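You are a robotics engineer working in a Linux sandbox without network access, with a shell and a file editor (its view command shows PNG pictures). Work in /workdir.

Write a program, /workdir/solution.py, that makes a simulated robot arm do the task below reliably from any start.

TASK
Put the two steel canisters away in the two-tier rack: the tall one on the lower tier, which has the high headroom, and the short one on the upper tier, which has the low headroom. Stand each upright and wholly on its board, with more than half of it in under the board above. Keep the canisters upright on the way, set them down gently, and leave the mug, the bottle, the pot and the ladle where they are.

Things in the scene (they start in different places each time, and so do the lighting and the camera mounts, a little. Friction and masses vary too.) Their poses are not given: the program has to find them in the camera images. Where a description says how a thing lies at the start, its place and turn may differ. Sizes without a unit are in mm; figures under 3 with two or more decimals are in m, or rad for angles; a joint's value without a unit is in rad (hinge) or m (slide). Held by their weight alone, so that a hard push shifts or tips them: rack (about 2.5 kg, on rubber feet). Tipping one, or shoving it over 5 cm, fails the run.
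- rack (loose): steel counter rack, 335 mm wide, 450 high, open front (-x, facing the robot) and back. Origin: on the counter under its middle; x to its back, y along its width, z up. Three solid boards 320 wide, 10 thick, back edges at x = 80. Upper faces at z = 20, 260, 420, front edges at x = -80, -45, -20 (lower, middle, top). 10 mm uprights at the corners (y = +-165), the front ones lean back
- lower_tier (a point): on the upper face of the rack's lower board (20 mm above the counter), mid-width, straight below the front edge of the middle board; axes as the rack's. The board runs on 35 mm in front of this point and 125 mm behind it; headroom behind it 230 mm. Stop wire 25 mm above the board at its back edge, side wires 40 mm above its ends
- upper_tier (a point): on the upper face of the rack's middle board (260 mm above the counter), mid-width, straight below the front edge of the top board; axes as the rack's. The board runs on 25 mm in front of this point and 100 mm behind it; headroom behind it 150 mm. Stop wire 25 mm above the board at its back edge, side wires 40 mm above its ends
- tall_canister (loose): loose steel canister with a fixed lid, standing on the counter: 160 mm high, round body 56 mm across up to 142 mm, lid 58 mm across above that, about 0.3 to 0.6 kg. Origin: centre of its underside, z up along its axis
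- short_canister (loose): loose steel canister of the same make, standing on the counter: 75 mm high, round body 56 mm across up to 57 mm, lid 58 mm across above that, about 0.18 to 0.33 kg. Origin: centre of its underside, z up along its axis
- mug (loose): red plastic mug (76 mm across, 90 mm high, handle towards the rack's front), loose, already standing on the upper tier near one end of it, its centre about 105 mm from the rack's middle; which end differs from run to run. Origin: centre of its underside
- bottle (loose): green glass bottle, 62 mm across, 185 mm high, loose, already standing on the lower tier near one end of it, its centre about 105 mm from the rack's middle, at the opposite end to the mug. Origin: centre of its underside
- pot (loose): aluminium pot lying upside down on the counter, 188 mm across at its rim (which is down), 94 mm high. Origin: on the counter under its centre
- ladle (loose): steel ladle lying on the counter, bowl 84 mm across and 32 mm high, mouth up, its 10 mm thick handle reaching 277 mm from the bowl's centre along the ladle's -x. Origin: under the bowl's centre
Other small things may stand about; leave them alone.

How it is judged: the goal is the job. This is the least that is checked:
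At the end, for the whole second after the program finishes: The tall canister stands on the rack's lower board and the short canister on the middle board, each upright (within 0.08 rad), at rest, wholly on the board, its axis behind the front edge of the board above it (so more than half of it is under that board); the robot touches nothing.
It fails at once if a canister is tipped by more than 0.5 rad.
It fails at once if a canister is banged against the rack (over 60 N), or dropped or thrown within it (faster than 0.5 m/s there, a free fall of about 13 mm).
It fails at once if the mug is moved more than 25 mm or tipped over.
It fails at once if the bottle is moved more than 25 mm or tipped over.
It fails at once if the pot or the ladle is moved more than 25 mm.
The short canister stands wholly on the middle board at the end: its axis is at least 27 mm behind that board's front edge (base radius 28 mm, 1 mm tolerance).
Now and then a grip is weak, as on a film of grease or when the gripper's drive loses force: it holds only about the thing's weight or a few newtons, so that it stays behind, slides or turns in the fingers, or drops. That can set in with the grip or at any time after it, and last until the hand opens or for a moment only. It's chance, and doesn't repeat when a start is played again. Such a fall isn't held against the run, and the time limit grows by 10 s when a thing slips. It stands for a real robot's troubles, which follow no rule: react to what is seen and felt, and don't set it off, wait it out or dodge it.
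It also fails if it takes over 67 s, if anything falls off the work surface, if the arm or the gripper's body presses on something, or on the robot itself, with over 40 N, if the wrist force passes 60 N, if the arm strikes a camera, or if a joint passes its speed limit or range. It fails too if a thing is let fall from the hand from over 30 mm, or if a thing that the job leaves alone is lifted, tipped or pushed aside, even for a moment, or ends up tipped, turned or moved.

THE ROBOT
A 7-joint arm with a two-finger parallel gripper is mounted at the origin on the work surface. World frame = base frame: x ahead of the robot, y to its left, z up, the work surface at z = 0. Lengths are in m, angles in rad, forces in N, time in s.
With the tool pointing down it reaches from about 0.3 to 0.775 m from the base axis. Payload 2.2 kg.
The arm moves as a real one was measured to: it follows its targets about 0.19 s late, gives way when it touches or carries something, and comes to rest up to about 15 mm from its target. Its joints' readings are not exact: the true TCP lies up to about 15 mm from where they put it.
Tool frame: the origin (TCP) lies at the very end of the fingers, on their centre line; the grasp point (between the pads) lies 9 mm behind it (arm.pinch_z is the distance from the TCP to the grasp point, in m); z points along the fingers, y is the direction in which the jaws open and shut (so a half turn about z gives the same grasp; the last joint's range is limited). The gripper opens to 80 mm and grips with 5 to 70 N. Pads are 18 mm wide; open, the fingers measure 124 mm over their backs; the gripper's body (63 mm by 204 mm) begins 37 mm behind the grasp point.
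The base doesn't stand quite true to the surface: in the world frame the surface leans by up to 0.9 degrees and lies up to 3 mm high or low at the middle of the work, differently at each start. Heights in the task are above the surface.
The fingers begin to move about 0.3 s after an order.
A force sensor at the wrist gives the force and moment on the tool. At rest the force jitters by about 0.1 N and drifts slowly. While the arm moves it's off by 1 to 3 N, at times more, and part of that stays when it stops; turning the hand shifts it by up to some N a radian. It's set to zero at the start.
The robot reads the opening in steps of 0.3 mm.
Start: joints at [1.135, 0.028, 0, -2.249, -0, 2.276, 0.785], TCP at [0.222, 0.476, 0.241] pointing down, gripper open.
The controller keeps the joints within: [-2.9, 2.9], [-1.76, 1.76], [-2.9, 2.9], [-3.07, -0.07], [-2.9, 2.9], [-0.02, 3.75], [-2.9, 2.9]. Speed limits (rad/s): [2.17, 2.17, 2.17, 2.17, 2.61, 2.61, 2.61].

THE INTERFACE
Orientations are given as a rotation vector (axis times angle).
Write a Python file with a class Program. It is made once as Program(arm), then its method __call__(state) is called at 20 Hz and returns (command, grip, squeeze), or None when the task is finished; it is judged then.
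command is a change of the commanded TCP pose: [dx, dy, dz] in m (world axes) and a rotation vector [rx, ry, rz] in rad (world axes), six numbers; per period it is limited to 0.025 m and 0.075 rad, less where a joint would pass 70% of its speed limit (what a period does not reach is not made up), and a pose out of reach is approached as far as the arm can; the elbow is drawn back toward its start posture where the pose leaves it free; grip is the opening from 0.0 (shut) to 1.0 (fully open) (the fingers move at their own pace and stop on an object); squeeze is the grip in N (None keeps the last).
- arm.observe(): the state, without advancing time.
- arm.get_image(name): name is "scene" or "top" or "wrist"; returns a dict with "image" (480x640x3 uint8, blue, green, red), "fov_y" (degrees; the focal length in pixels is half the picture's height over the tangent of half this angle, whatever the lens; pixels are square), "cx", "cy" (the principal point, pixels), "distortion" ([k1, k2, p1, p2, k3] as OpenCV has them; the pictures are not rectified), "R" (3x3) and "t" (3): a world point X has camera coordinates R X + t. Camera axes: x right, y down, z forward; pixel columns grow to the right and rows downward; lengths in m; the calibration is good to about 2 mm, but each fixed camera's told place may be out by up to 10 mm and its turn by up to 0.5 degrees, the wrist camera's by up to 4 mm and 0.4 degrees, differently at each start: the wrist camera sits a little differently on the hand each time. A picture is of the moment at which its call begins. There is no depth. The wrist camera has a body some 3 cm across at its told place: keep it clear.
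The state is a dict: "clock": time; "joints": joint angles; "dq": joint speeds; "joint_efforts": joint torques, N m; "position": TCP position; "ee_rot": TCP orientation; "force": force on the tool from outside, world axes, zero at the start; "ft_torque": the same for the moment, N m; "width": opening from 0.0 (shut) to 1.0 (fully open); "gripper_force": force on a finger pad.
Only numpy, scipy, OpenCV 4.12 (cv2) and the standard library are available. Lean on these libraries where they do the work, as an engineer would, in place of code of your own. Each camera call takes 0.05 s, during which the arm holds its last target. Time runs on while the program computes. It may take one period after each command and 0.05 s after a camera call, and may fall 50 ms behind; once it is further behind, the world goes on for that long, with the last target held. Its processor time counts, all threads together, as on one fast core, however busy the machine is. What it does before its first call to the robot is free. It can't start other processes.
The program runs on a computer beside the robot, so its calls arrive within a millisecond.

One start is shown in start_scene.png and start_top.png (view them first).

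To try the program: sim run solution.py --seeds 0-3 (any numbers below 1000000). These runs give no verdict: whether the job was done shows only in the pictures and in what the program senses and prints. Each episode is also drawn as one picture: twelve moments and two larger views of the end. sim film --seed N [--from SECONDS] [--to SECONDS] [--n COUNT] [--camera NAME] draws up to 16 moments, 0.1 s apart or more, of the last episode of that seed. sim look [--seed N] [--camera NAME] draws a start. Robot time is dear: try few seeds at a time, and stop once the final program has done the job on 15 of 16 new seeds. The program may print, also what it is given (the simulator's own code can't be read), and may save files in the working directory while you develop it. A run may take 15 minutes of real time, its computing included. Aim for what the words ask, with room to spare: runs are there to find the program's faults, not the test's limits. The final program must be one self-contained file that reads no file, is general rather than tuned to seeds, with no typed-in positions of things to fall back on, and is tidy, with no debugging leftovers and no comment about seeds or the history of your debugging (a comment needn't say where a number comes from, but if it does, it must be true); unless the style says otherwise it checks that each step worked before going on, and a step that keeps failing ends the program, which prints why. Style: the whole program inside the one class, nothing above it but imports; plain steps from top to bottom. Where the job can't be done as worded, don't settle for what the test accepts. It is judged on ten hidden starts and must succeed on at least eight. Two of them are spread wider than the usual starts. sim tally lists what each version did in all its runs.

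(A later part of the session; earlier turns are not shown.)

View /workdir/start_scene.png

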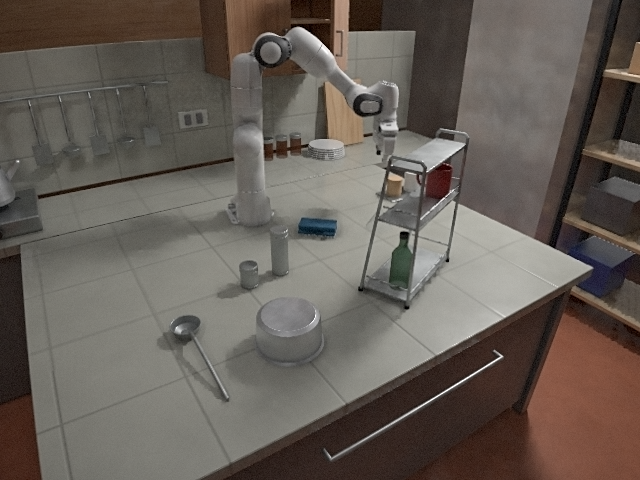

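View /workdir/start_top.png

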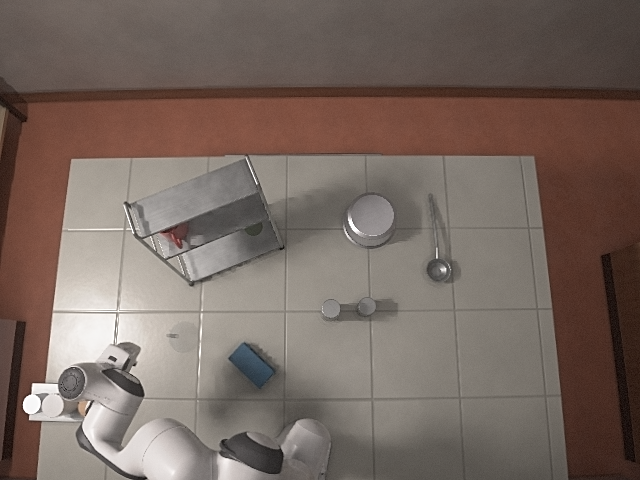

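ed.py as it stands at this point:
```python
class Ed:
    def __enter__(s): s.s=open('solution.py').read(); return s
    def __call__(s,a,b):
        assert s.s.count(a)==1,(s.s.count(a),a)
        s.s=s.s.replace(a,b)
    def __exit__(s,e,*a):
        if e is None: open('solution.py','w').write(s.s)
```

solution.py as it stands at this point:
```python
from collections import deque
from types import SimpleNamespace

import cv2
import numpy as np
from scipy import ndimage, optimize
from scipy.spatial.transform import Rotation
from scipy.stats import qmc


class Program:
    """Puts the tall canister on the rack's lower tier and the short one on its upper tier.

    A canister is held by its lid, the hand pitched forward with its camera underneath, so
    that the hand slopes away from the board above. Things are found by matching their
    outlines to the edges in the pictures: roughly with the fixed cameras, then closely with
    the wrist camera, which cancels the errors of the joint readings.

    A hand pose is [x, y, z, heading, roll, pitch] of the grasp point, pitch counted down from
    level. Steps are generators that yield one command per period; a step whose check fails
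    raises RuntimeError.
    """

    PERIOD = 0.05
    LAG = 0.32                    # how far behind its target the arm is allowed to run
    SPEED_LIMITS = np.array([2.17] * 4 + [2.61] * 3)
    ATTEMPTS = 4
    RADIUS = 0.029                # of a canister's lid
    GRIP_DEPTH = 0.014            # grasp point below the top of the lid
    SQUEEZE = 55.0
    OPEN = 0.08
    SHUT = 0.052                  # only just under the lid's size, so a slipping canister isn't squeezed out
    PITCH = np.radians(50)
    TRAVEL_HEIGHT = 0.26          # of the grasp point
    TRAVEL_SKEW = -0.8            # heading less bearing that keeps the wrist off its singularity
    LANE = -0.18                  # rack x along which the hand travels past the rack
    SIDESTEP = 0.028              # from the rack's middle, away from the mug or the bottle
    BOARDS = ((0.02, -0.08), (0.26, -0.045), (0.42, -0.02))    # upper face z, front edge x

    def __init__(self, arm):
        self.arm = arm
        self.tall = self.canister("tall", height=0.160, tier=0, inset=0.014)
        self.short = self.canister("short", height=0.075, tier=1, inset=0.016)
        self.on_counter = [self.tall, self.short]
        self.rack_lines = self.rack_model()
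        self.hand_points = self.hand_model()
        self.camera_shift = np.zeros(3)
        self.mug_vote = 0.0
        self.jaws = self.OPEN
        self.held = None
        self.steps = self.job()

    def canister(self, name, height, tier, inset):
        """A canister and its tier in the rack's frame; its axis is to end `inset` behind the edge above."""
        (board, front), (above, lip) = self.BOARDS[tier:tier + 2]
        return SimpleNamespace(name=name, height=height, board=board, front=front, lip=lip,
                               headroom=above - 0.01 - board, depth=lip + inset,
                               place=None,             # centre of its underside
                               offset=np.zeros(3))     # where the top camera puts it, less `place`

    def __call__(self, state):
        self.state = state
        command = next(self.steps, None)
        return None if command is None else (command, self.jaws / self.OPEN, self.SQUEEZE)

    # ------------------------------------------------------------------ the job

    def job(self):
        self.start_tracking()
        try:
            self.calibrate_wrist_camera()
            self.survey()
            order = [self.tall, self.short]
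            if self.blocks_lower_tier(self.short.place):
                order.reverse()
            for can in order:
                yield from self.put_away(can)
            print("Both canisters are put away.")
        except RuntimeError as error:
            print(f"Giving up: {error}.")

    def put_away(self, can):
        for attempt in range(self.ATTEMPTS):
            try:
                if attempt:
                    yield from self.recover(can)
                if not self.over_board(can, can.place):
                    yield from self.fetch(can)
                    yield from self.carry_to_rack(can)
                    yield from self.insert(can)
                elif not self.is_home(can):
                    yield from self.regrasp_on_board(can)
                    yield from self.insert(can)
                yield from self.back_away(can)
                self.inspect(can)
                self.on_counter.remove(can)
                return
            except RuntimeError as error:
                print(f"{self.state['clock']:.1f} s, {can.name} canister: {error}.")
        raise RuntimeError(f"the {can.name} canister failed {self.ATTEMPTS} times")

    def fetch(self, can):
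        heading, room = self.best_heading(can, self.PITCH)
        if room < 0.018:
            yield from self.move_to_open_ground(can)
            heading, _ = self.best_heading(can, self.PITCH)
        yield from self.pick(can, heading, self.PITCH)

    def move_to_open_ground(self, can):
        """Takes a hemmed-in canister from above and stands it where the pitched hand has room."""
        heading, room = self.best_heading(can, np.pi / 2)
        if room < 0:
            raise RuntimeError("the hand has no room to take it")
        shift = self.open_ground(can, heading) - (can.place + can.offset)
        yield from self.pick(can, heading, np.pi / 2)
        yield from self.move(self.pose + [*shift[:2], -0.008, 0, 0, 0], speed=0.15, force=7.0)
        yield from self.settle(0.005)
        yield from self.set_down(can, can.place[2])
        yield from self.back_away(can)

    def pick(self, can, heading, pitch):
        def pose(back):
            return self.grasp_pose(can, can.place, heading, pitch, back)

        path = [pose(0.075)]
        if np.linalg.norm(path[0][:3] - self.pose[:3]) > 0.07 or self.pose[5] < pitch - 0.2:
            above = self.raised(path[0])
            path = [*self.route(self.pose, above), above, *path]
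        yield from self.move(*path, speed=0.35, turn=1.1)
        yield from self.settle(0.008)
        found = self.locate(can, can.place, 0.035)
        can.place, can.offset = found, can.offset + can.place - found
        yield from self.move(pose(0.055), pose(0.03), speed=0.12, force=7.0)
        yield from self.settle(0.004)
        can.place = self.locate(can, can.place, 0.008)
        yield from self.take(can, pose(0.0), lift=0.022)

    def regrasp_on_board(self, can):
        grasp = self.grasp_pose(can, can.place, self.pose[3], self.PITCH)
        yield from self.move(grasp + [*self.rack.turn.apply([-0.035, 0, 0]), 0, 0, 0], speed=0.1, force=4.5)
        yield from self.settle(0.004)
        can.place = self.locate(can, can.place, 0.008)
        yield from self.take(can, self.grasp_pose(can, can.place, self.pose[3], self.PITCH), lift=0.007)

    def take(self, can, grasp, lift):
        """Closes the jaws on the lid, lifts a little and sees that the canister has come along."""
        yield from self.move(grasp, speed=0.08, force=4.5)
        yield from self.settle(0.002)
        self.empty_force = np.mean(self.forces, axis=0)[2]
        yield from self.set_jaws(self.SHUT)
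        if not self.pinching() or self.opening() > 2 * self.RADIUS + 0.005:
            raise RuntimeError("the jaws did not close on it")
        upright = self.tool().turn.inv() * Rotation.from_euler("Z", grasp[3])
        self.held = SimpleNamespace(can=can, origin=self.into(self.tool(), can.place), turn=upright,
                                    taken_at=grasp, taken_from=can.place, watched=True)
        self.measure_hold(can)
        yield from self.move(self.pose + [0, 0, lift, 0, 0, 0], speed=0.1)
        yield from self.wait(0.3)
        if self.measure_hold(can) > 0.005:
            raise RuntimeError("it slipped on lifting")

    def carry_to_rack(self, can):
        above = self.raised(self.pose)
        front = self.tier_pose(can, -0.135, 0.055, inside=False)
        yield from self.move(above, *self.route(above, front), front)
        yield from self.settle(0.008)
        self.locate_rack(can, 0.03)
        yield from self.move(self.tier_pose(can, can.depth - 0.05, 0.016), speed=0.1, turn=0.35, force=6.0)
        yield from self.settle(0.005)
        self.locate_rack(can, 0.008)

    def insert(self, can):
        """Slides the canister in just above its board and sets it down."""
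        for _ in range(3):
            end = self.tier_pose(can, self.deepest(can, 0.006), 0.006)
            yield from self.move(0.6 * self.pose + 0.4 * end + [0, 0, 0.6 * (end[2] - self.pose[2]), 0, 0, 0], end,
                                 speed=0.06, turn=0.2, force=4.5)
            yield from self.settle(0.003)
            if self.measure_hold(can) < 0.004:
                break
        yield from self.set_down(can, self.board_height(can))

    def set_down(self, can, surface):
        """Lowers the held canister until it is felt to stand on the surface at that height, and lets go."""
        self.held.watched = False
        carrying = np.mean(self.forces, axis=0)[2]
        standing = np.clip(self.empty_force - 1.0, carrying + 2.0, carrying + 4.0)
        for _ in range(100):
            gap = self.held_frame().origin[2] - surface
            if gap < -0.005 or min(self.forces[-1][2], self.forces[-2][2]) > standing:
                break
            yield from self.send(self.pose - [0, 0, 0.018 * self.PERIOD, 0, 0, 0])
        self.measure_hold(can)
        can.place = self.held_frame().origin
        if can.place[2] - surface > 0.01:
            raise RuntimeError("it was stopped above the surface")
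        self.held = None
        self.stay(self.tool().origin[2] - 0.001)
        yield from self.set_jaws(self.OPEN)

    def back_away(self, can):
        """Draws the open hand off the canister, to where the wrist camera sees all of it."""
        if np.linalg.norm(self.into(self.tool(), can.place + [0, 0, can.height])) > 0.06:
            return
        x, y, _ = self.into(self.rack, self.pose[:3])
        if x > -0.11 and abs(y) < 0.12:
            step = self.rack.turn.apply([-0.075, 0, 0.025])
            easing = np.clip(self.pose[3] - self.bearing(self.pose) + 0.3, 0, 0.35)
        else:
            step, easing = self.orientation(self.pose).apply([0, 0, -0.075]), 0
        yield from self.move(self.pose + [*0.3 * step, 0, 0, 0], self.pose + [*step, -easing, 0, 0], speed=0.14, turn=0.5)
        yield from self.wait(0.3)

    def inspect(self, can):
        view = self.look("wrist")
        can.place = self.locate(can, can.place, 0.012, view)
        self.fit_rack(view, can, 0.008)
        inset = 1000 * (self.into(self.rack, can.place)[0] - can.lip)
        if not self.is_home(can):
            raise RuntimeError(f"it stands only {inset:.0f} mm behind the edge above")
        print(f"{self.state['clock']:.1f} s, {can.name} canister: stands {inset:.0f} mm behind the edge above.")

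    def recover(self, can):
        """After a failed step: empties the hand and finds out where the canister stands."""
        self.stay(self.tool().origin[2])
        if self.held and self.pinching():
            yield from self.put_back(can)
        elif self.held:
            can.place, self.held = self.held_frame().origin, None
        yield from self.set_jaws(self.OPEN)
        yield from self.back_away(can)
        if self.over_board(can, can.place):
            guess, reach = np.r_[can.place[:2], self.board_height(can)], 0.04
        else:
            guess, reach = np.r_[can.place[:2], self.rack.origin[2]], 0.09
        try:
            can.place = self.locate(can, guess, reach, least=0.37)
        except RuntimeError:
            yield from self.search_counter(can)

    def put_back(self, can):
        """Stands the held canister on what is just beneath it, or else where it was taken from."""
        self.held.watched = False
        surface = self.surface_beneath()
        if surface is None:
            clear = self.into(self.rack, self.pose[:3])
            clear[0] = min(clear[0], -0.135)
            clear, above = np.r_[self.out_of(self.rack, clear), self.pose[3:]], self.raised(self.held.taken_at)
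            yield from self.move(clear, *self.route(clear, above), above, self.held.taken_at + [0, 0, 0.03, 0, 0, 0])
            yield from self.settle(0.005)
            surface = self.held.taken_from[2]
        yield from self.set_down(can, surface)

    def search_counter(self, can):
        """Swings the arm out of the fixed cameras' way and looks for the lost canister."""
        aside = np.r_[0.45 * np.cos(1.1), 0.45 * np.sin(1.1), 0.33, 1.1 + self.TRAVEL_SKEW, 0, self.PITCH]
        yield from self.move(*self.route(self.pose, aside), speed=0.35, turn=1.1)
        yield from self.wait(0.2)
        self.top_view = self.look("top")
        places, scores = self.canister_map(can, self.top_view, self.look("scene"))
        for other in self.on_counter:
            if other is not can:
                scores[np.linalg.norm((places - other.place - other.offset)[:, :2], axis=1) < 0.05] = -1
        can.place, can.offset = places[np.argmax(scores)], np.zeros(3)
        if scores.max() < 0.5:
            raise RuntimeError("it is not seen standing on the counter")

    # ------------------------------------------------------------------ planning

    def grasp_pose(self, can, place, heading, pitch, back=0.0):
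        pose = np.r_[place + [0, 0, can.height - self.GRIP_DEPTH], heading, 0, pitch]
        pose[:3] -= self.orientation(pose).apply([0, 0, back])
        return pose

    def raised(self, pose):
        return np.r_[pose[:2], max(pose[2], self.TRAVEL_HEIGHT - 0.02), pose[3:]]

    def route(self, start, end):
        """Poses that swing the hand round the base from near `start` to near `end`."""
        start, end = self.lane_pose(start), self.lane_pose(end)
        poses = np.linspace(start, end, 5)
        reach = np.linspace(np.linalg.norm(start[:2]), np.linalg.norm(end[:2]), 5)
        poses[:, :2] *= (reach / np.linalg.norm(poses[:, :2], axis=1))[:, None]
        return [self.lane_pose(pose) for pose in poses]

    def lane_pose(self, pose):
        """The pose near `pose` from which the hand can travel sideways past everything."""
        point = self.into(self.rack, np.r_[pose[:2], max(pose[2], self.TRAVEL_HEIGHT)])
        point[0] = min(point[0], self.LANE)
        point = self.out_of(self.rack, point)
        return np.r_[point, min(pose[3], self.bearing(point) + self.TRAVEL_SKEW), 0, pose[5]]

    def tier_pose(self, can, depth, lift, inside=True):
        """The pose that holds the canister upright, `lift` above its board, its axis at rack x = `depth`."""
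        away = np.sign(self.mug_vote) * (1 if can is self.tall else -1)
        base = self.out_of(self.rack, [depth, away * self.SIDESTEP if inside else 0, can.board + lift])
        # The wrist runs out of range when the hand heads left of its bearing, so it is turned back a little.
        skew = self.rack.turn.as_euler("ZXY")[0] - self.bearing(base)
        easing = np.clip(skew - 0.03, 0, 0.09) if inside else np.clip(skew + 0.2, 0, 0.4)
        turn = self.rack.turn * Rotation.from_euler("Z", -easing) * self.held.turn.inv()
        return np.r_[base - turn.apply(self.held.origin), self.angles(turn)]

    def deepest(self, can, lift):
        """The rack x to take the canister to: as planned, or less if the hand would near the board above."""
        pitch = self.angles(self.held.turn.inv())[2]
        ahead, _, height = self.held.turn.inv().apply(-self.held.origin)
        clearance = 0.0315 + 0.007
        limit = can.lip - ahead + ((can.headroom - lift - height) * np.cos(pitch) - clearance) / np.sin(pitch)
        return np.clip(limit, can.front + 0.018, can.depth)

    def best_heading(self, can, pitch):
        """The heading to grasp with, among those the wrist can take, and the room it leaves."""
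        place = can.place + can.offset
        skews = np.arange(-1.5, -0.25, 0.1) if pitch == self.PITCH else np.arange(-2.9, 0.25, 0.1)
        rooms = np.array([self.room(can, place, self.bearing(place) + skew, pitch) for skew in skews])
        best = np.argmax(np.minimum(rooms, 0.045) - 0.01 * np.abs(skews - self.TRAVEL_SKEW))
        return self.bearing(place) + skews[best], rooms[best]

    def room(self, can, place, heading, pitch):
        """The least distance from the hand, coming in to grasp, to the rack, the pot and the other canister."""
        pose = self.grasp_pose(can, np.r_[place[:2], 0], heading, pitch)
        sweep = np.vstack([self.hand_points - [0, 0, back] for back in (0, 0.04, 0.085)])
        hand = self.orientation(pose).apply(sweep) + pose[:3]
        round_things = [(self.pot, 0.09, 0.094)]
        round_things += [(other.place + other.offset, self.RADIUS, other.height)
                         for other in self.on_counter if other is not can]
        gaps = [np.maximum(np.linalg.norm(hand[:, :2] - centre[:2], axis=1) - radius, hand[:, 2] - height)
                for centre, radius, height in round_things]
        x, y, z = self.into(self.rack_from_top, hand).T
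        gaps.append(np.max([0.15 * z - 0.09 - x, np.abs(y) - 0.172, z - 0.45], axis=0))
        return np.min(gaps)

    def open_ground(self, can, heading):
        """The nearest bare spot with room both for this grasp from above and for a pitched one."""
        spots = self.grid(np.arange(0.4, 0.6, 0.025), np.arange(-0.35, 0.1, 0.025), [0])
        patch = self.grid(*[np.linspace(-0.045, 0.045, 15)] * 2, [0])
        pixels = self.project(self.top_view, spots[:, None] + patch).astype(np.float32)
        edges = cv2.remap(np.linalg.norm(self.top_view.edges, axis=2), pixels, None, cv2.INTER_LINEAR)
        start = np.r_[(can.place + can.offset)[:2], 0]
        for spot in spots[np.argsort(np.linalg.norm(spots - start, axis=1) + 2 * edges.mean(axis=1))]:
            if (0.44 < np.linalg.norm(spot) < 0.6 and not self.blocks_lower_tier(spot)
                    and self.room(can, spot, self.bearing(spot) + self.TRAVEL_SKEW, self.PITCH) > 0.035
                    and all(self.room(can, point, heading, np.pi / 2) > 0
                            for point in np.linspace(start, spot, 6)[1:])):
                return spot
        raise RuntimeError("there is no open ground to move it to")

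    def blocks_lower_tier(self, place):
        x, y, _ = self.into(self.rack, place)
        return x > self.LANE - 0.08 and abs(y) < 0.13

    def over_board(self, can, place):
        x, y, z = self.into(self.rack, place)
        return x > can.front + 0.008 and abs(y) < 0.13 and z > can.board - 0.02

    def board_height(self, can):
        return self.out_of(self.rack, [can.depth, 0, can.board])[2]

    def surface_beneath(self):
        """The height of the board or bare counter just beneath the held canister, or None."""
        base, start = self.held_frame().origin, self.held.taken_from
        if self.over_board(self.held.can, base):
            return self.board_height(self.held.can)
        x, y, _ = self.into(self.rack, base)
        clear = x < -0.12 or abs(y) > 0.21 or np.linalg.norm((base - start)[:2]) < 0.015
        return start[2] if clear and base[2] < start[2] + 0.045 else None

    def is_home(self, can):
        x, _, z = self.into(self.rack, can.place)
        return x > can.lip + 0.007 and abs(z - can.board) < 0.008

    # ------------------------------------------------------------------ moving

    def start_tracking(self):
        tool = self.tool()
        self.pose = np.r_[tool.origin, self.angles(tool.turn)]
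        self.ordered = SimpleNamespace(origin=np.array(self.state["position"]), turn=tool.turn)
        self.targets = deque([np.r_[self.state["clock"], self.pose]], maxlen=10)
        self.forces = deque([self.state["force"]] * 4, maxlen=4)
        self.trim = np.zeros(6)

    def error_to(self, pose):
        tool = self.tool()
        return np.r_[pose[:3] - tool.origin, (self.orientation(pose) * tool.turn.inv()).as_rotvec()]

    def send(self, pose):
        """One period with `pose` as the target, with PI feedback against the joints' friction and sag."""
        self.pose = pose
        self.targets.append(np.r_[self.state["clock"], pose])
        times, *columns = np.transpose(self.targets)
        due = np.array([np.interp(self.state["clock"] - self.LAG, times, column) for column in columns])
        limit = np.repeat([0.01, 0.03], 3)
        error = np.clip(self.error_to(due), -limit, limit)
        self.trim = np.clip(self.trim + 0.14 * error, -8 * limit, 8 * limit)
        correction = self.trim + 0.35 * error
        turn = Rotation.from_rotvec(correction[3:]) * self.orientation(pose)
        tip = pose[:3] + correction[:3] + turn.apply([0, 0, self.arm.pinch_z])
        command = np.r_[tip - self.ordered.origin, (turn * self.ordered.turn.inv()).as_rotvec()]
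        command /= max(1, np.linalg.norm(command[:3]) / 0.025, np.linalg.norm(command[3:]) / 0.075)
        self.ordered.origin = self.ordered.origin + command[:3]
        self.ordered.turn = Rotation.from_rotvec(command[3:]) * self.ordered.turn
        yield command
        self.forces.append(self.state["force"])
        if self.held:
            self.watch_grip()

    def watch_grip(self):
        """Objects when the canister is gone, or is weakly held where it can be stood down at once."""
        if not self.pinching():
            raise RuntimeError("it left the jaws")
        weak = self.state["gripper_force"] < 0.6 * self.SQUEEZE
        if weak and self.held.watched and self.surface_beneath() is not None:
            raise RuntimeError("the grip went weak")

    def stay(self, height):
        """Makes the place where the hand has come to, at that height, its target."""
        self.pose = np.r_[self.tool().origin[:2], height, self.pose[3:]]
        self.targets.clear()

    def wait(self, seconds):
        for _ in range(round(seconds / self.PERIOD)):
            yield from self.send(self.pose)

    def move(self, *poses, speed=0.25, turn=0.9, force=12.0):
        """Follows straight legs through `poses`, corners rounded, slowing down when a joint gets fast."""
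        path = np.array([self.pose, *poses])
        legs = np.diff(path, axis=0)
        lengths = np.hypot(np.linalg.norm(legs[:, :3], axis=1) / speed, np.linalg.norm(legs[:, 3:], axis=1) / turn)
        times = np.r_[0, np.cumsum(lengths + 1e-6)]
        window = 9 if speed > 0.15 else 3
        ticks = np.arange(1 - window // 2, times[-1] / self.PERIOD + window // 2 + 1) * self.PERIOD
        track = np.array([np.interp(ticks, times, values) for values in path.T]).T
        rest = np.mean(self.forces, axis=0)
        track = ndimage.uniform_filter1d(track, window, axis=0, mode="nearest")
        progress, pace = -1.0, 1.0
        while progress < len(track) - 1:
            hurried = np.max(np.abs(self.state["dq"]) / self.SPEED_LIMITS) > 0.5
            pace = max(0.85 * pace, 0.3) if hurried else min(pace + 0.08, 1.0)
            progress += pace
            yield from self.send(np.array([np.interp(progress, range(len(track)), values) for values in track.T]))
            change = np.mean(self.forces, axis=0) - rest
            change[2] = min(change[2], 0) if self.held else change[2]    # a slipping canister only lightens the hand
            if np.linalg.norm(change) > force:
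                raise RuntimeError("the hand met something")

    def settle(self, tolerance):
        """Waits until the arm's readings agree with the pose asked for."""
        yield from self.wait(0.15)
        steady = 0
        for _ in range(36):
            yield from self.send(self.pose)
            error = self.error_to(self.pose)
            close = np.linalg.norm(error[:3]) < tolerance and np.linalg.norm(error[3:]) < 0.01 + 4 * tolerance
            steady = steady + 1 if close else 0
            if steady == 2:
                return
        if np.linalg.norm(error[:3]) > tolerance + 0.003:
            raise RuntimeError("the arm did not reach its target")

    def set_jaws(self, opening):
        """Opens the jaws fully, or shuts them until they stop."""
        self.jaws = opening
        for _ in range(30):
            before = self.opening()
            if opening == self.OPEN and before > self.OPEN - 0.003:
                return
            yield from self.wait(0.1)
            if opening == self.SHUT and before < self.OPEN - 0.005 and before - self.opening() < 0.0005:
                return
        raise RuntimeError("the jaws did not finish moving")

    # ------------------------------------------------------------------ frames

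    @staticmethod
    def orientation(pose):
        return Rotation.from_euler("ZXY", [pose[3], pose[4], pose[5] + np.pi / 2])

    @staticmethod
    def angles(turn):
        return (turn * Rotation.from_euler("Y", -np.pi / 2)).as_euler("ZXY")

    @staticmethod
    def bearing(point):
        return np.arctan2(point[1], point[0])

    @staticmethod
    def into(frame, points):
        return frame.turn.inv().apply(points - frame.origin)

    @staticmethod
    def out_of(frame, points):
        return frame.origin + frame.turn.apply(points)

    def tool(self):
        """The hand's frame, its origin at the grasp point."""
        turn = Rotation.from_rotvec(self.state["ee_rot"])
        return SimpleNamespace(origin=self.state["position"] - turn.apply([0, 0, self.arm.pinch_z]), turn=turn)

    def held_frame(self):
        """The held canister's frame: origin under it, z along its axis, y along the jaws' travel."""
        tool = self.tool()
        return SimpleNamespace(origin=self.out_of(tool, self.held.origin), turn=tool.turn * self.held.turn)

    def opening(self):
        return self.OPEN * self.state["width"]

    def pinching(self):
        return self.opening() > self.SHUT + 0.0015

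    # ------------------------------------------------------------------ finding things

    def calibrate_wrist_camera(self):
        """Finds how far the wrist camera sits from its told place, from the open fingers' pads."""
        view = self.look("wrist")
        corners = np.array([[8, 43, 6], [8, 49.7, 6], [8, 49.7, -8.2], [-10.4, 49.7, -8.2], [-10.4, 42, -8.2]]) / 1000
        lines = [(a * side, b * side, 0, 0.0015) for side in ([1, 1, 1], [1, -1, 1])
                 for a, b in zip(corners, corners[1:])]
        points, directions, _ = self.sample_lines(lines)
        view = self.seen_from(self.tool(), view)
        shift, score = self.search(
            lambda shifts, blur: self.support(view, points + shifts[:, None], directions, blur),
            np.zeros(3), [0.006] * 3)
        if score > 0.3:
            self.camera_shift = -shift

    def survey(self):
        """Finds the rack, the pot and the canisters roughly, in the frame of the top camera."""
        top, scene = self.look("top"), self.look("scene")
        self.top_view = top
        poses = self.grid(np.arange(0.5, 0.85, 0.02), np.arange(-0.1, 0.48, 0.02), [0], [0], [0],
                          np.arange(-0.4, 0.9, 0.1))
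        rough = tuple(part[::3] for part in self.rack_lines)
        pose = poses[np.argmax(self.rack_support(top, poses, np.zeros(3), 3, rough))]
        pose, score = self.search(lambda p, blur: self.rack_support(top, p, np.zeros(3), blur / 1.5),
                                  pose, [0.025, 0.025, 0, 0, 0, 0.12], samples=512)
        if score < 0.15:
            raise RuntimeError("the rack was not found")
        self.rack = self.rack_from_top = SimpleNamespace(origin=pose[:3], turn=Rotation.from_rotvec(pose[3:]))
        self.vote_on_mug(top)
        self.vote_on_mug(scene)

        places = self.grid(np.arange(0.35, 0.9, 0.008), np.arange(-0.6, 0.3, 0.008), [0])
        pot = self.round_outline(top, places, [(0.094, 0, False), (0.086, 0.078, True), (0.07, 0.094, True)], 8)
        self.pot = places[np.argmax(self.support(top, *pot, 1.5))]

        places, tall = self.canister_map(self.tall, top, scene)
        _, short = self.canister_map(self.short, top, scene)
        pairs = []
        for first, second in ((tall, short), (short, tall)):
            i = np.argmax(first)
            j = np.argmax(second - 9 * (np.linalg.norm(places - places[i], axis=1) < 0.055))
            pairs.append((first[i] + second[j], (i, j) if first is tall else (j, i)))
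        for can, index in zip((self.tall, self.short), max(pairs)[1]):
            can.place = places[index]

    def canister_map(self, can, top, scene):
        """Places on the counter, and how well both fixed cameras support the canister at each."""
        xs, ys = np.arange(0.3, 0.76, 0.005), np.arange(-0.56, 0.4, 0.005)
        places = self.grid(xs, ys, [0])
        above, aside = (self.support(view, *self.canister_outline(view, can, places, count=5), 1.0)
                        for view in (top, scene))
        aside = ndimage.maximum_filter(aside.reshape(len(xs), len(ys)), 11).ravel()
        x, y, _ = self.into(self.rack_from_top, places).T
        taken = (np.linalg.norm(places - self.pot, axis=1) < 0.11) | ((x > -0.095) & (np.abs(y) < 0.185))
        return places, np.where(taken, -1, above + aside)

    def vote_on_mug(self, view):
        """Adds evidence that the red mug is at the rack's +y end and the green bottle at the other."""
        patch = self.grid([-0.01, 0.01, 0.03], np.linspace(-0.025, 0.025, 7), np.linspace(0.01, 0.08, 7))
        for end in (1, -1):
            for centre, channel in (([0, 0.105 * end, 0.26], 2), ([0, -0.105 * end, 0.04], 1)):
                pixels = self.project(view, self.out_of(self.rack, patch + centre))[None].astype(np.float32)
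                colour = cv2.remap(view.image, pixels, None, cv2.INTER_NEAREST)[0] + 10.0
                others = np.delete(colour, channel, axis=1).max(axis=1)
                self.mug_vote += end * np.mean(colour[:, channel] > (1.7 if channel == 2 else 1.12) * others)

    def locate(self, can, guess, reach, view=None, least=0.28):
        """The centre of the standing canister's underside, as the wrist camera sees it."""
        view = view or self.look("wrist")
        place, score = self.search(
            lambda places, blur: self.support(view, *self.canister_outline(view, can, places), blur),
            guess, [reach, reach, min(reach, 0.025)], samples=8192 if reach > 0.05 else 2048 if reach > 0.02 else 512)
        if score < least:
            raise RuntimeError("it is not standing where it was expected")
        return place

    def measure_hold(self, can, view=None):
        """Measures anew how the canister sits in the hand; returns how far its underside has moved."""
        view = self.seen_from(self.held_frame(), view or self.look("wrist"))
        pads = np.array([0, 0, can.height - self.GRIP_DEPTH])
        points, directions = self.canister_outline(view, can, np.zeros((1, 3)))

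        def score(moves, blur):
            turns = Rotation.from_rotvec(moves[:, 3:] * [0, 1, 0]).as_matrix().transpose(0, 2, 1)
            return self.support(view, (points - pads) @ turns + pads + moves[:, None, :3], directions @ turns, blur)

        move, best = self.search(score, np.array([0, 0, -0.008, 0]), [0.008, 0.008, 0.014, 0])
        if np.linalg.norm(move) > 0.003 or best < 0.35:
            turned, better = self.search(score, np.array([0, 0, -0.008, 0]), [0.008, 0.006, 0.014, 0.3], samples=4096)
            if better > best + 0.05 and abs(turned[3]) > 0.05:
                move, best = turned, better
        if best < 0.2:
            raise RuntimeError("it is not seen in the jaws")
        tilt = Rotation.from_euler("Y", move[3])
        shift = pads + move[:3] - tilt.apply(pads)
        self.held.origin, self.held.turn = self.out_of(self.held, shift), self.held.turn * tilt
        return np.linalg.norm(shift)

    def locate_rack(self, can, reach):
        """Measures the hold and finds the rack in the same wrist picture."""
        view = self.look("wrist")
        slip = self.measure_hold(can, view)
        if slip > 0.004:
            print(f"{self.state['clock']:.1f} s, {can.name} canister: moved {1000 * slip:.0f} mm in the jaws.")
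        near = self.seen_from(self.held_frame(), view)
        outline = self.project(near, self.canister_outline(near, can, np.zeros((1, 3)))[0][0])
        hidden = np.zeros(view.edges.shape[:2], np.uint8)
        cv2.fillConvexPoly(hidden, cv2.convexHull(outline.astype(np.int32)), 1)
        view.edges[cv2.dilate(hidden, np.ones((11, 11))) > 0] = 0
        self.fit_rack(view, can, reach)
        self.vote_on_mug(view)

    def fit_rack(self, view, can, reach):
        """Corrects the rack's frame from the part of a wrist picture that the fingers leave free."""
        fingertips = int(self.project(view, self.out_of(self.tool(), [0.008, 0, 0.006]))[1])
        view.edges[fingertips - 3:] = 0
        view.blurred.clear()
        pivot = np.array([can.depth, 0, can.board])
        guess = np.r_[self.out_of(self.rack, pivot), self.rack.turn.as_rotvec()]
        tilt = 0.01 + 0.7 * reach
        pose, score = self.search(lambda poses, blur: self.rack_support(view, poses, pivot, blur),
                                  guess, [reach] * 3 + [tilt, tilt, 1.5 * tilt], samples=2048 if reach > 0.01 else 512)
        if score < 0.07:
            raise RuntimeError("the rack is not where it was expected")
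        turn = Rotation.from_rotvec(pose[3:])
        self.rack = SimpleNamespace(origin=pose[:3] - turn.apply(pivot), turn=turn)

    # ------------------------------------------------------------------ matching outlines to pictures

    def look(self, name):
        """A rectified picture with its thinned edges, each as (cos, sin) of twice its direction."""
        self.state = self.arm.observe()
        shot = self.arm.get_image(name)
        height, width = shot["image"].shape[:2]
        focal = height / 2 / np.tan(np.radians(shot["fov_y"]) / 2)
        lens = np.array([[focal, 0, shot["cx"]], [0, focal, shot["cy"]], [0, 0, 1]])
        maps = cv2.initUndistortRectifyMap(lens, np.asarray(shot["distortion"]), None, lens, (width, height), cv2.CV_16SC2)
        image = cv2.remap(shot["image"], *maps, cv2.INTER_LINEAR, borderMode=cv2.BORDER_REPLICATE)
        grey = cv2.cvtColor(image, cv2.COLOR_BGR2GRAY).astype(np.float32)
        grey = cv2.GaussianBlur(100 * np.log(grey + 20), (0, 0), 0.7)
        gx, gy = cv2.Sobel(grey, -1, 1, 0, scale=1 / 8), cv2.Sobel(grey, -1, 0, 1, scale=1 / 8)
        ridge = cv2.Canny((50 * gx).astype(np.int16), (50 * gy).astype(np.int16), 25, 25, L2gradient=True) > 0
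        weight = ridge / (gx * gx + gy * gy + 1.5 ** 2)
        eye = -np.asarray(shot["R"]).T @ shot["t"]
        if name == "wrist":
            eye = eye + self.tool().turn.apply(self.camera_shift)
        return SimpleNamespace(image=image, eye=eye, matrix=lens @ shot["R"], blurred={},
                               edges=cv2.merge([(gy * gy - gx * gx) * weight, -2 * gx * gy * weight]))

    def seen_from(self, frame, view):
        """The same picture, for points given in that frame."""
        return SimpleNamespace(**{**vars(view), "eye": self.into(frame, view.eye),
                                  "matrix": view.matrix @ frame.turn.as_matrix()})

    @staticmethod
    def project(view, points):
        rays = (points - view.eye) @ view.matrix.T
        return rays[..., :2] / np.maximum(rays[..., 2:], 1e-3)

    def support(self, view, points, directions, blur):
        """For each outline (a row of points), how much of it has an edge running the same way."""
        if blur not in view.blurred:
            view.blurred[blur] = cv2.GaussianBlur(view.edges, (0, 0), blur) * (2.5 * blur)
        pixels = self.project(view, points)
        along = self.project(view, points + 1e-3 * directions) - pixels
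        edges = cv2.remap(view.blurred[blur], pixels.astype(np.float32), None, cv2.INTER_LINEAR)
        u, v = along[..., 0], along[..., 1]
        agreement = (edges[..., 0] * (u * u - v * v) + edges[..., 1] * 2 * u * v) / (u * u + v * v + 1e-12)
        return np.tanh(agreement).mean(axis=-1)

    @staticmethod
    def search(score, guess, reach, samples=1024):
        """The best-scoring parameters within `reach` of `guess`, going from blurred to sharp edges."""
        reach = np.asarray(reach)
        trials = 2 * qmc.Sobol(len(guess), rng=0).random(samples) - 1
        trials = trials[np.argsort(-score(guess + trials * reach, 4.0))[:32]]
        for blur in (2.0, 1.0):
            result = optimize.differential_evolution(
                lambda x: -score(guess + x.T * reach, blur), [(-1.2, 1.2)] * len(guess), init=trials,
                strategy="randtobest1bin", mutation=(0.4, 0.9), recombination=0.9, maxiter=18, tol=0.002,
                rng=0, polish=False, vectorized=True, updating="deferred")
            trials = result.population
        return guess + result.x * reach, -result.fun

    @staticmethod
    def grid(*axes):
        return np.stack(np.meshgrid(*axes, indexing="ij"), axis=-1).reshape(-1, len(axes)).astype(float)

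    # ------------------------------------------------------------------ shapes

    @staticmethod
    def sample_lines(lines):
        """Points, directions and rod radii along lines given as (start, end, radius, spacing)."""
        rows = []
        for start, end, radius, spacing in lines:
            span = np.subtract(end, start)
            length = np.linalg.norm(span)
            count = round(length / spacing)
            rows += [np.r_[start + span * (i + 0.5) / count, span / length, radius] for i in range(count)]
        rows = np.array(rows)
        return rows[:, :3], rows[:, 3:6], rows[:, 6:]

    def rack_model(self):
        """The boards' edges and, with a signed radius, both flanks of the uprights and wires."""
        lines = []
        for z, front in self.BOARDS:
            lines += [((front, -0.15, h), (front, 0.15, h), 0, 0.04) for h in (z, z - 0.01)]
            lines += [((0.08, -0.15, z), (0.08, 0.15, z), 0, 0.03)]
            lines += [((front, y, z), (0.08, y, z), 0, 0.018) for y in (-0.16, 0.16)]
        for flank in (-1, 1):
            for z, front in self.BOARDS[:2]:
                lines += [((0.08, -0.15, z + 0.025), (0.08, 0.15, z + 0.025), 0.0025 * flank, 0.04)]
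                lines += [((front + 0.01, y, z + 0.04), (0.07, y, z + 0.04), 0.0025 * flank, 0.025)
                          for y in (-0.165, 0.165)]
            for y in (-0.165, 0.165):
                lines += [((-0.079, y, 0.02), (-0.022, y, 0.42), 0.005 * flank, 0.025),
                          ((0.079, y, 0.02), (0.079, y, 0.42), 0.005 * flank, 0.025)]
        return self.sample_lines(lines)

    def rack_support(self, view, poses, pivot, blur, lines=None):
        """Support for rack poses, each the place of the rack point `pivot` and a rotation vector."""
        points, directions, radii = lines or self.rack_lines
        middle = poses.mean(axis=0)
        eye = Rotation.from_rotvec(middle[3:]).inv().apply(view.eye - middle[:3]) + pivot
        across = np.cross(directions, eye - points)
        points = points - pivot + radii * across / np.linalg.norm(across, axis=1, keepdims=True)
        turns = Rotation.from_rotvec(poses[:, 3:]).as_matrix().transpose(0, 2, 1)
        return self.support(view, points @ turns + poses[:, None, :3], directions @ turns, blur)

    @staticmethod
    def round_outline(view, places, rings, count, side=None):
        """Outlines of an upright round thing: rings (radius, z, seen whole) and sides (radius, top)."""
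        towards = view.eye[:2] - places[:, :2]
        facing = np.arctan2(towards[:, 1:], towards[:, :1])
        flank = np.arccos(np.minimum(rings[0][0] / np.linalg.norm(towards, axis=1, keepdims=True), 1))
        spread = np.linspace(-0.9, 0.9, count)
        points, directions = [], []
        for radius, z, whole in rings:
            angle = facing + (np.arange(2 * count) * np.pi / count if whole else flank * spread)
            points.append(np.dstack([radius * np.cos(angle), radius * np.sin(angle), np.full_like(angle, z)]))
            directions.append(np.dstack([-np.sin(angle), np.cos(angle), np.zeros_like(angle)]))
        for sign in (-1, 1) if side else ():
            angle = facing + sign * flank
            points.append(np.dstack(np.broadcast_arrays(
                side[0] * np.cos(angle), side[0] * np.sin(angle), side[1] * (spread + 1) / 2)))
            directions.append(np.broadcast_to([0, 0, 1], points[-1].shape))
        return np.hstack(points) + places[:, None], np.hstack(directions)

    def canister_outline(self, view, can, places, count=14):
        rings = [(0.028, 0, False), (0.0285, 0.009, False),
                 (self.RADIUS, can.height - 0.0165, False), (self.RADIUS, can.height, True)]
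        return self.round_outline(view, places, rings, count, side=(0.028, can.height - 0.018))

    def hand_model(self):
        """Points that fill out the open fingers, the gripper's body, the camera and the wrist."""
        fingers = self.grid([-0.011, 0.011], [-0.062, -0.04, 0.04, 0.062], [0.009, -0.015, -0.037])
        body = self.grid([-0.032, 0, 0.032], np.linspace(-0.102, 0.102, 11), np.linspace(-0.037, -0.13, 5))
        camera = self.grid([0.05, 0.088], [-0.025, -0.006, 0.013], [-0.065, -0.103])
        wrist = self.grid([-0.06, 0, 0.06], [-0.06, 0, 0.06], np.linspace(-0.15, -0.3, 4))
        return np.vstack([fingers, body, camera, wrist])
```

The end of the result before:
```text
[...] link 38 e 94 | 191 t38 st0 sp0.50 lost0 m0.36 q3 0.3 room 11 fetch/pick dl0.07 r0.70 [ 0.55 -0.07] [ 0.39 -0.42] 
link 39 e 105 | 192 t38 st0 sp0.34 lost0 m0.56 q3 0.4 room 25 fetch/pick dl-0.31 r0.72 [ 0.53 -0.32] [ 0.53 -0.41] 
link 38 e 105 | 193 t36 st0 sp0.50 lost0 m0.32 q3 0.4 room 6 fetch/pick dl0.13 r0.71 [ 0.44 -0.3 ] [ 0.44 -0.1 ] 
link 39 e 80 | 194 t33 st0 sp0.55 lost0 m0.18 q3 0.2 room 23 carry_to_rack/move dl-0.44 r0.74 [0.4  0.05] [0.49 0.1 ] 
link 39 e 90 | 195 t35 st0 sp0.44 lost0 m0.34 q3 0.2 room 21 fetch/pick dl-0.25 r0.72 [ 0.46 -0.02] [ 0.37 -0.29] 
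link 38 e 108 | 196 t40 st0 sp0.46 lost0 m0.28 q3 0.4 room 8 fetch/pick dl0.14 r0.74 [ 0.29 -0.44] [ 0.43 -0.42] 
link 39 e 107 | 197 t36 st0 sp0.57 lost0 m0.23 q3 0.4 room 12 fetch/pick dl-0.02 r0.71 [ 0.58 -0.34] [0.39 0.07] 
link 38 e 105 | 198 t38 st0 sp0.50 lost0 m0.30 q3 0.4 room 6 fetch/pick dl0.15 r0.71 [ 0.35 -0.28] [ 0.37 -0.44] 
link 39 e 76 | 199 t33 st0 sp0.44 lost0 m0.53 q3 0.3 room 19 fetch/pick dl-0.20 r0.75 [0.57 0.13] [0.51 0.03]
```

```bash
cd /workdir; python3 - <<'E'
from ed import Ed
with Ed() as rep:
  rep('''            easing = np.clip(self.pose[3] - self.bearing(self.pose) + 0.3, 0, 0.35)
''','''            easing = np.clip(self.pose[3] - self.bearing(self.pose) + 0.3, 0, 0.35) * (not self.wrist_bent_back())
''')
  rep('''        start, end = self.lane_pose(start), self.lane_pose(end)
        poses = np.linspace(start, end, 5)
        reach = np.linspace(np.linalg.norm(start[:2]), np.linalg.norm(end[:2]), 5)
        poses[:, :2] *= (reach / np.linalg.norm(poses[:, :2], axis=1))[:, None]
        return [self.lane_pose(pose) for pose in poses]
''','''        first, last, lead = self.lane_pose(start), self.lane_pose(end), []
        if self.wrist_bent_back() and not self.held:
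            # Turning aside now would swing the elbow out; pointing the hand down first straightens the wrist.
            first[5] = np.radians(75)
            lead = [np.r_[first[:3], start[3], 0, first[5]]]
        poses = np.linspace(first, last, 5)
        reach = np.linspace(np.linalg.norm(first[:2]), np.linalg.norm(last[:2]), 5)
        poses[:, :2] *= (reach / np.linalg.norm(poses[:, :2], axis=1))[:, None]
        return lead + [self.lane_pose(pose) for pose in poses]

    def wrist_bent_back(self):
        return self.state["joints"][4] > -1.55 and self.state["joints"][5] > 3.1
''')
  rep('''        heading, room = self.best_heading(can, np.pi / 2)
        if room < 0:
            raise RuntimeError("the hand has no room to take it")
        shift = self.open_ground(can, heading) - (can.place + can.offset)
        yield from self.pick(can, heading, np.pi / 2)
''','''        options = [(*self.best_heading(can, pitch), pitch) for pitch in np.radians([90, 72])]
        heading, room, pitch = max(options, key=lambda option: option[1])
        if room < 0:
            raise RuntimeError("the hand has no room to take it")
        shift = self.open_ground(can, heading, pitch) - (can.place + can.offset)
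        yield from self.pick(can, heading, pitch)
''')
  rep('''        skews = np.arange(-1.5, -0.25, 0.1) if pitch == self.PITCH else np.arange(-2.9, 0.25, 0.1)
''','''        skews = np.arange(-1.5 if pitch == self.PITCH else -2.9, 0.25 if pitch > 1.5 else -0.25, 0.1)
''')
  i=rep.s.index('    def open_ground');j=rep.s.index('    def blocks_lower')
  rep(rep.s[i:j],'''    def open_ground(self, can, heading, pitch):
        """The nearest bare spot that this grasp can bring the canister to, with room for the pitched hand."""
        spots = self.grid(np.arange(0.35, 0.6, 0.025), np.arange(-0.4, 0.2, 0.025), [0])
        patch = self.grid(*[np.linspace(-0.045, 0.045, 15)] * 2, [0])
        pixels = self.project(self.top_view, spots[:, None] + patch).astype(np.float32)
        clutter = cv2.remap(np.linalg.norm(self.top_view.edges, axis=2), pixels, None, cv2.INTER_LINEAR).mean(axis=1)
        start = np.r_[(can.place + can.offset)[:2], 0]
        for spot in spots[np.argsort(np.linalg.norm(spots - start, axis=1) + 2 * clutter)]:
            way = np.linspace(start, spot, 7)[1:]
            if (0.43 < np.linalg.norm(spot) < 0.6 and not self.blocks_lower_tier(spot)
                    and self.gap(can, way) > self.RADIUS + 0.012
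                    and self.room(can, spot, self.bearing(spot) + self.TRAVEL_SKEW, self.PITCH) > 0.035
                    and all(self.room(can, point, heading, pitch) > 0.002 for point in way)):
                return spot
        raise RuntimeError("there is no open ground to move it to")

''')
  rep('''        """The least distance from the hand, coming in to grasp, to the rack, the pot and the other canister."""''','''        """The room that the hand has as it comes in to grasp the canister at `place`."""''')
  rep('''        hand = self.orientation(pose).apply(sweep) + pose[:3]
''','''        return self.gap(can, self.orientation(pose).apply(sweep) + pose[:3])

    def gap(self, can, points):
        """The least distance from the points to the rack, the pot and the other canister."""
''')
  rep('np.linalg.norm(hand[:, :2] - centre[:2], axis=1) - radius, hand[:, 2] - height','np.linalg.norm(points[:, :2] - centre[:2], axis=1) - radius, points[:, 2] - height')
  rep('self.into(self.rack_from_top, hand)','self.into(self.rack_from_top, points)')
  rep('''        wrist = self.grid([-0.06, 0, 0.06], [-0.06, 0, 0.06], np.linspace(-0.15, -0.3, 4))
''','''        angle, z = self.grid(np.arange(8) * np.pi / 4, np.linspace(-0.15, -0.3, 4)).T
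        wrist = np.c_[0.06 * np.cos(angle), 0.06 * np.sin(angle), z]
''')
E
cat > sw.sh <<'E'
export OMP_NUM_THREADS=1; python3 fake.py "range(0,$1)" > f.txt 2>&1; grep -c "|" f.txt; grep -c st1 f.txt; grep -E "q3 [1-9]|link -|room (-|[0-3] )|canister" f.txt | cut -c34-260
E
bash sw.sh 240
```

```text
240
46
link 20 e 107 | 16 t37 st0 sp3.61 lost44 m0.01 q3 2.1 room 6 fetch/pick dl0.18 r0.66 [ 0.45 -0.32] [ 0.45 -0.06] 
link -0 e 78 | 25 t44 st1 sp0.67 lost0 m0.01 q3 0.5 room 10 fetch/move_to_open_ground dl0.03 r0.62 [0.4  0.04] [ 0.55 -0.33] 
link 19 e 101 | 81 t37 st0 sp4.31 lost28 m0.01 q3 2.1 room 6 fetch/pick dl0.19 r0.66 [ 0.48 -0.18] [ 0.37 -0.26] 
link 2 e 105 | 90 t39 st0 sp2.01 lost23 m0.01 q3 1.7 room 6 fetch/pick dl0.18 r0.61 [ 0.52 -0.26] [ 0.56 -0.35] 
link -2 e 94 | 92 t37 st0 sp0.61 lost0 m0.01 q3 0.4 room 13 fetch/pick dl-0.03 r0.61 [ 0.47 -0.09] [ 0.43 -0.37] 
link 19 e 83 | 98 t45 st1 sp1.16 lost19 m0.01 q3 2.0 room 15 fetch/move_to_open_ground dl-0.08 r0.65 [0.46 0.01] [ 0.52 -0.14] 
link 38 e 86 | 113 t45 st1 sp0.81 lost1 m0.01 q3 1.8 room 26 fetch/move_to_open_ground dl0.04 r0.72 [ 0.39 -0.03] [0.6  0.02] 
link 40 e 119 | 117 t45 st0 sp0.84 lost173 m-0.02 q3 1.5 room 6 fetch/pick dl0.20 r0.73 [ 0.4  -0.05] [ 0.43 -0.37] 17.4 s, tall canister: stands 14 mm behind the edge above. 31.0 s, short canister: the arm did not reach its ta
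link 38 e 98 | 118 t37 st0 sp1.85 lost39 m0.01 q3 1.9 room 20 fetch/pick dl0.34 r0.73 [ 0.42 -0.15] [0.42 0.04] 
link 38 e 107 | 119 t39 st0 sp1.14 lost3 m0.01 q3 1.1 room 20 fetch/pick dl0.34 r0.74 [ 0.52 -0.26] [ 0.34 -0.37] 
link 39 e 94 | 125 t47 st1 sp0.77 lost0 m0.09 q3 1.8 room 22 fetch/move_to_open_ground dl-0.16 r0.72 [ 0.55 -0.08] [ 0.59 -0.17] 
link 13 e 94 | 130 t37 st0 sp0.72 lost0 m0.32 q3 0.4 room 3 fetch/pick dl0.08 r0.65 [ 0.46 -0.48] [ 0.48 -0.03] 
link 38 e 88 | 132 t36 st0 sp1.70 lost9 m0.01 q3 1.1 room 20 fetch/pick dl0.34 r0.74 [0.59 0.01] [ 0.44 -0.17] 
link 38 e 86 | 145 t45 st1 sp0.84 lost1 m0.01 q3 1.1 room 3 fetch/pick dl0.24 r0.76 [0.47 0.02] [0.6  0.12] 
link 23 e 107 | 149 t47 st1 sp0.70 lost0 m0.39 q3 0.4 room -5 fetch/move_to_open_ground dl-0.37 r0.72 [ 0.33 -0.35] [0.59 0.07] 
link 38 e 82 | 159 t36 st0 sp4.64 lost43 m0.01 q3 2.1 room 6 fetch/pick dl0.34 r0.70 [0.37 0.04] [ 0.46 -0.32] 
link 38 e 107 | 161 t39 st0 sp0.75 lost1 m0.07 q3 1.2 room 20 fetch/pick dl0.26 r0.73 [ 0.5 -0.4] [ 0.52 -0.21] 
link 46 e 84 | 169 t17 st0 sp0.35 lost0 m0.16 q3 0.2 room 45 fetch/pick dl-0.36 r0.68 [ 0.4 -0. ] [0.62 0.13] 16.9 s, tall canister: stands 14 mm behind the edge above. 16.9 s, short canister: the hand has no room to take it. 1
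link 38 e 88 | 174 t37 st0 sp1.57 lost19 m0.01 q3 2.0 room 6 fetch/pick dl0.42 r0.69 [0.45 0.02] [ 0.37 -0.39] 
link 38 e 87 | 176 t37 st0 sp2.09 lost14 m0.01 q3 1.2 room 20 fetch/pick dl0.36 r0.73 [0.42 0.03] [ 0.36 -0.35] 
link 38 e 104 | 186 t38 st0 sp1.70 lost21 m0.01 q3 1.3 room 20 fetch/pick dl0.27 r0.74 [ 0.51 -0.27] [ 0.41 -0.28] 
link 38 e 105 | 190 t38 st0 sp1.04 lost6 m0.01 q3 1.2 room 20 fetch/pick dl0.32 r0.75 [ 0.53 -0.3 ] [ 0.33 -0.18] 
link 38 e 100 | 202 t37 st0 sp0.83 lost2 m0.19 q3 1.1 room 20 fetch/pick dl0.21 r0.74 [ 0.5  -0.18] [ 0.34 -0.2 ] 
link 38 e 93 | 215 t38 st0 sp4.65 lost57 m0.01 q3 2.0 room 2 fetch/pick dl0.44 r0.73 [ 0.32 -0.2 ] [0.5  0.07] 
link 28 e 87 | 226 t46 st1 sp0.78 lost0 m0.01 q3 1.9 room 10 fetch/pick dl0.05 r0.70 [ 0.5  -0.17] [0.57 0.08] 
link 3 e 107 | 227 t38 st0 sp1.22 lost15 m0.01 q3 1.8 room 6 fetch/pick dl0.20 r0.62 [ 0.42 -0.35] [ 0.42 -0.19] 
link 6 e 92 | 229 t37 st0 sp3.69 lost22 m0.01 q3 2.0 room 6 fetch/pick dl0.18 r0.64 [0.38 0.13] [ 0.37 -0.46] 
link 12 e 96 | 236 t38 st0 sp1.22 lost5 m0.01 q3 1.9 room 6 fetch/pick dl0.29 r0.65 [ 0.35 -0.13] [ 0.29 -0.36]
```

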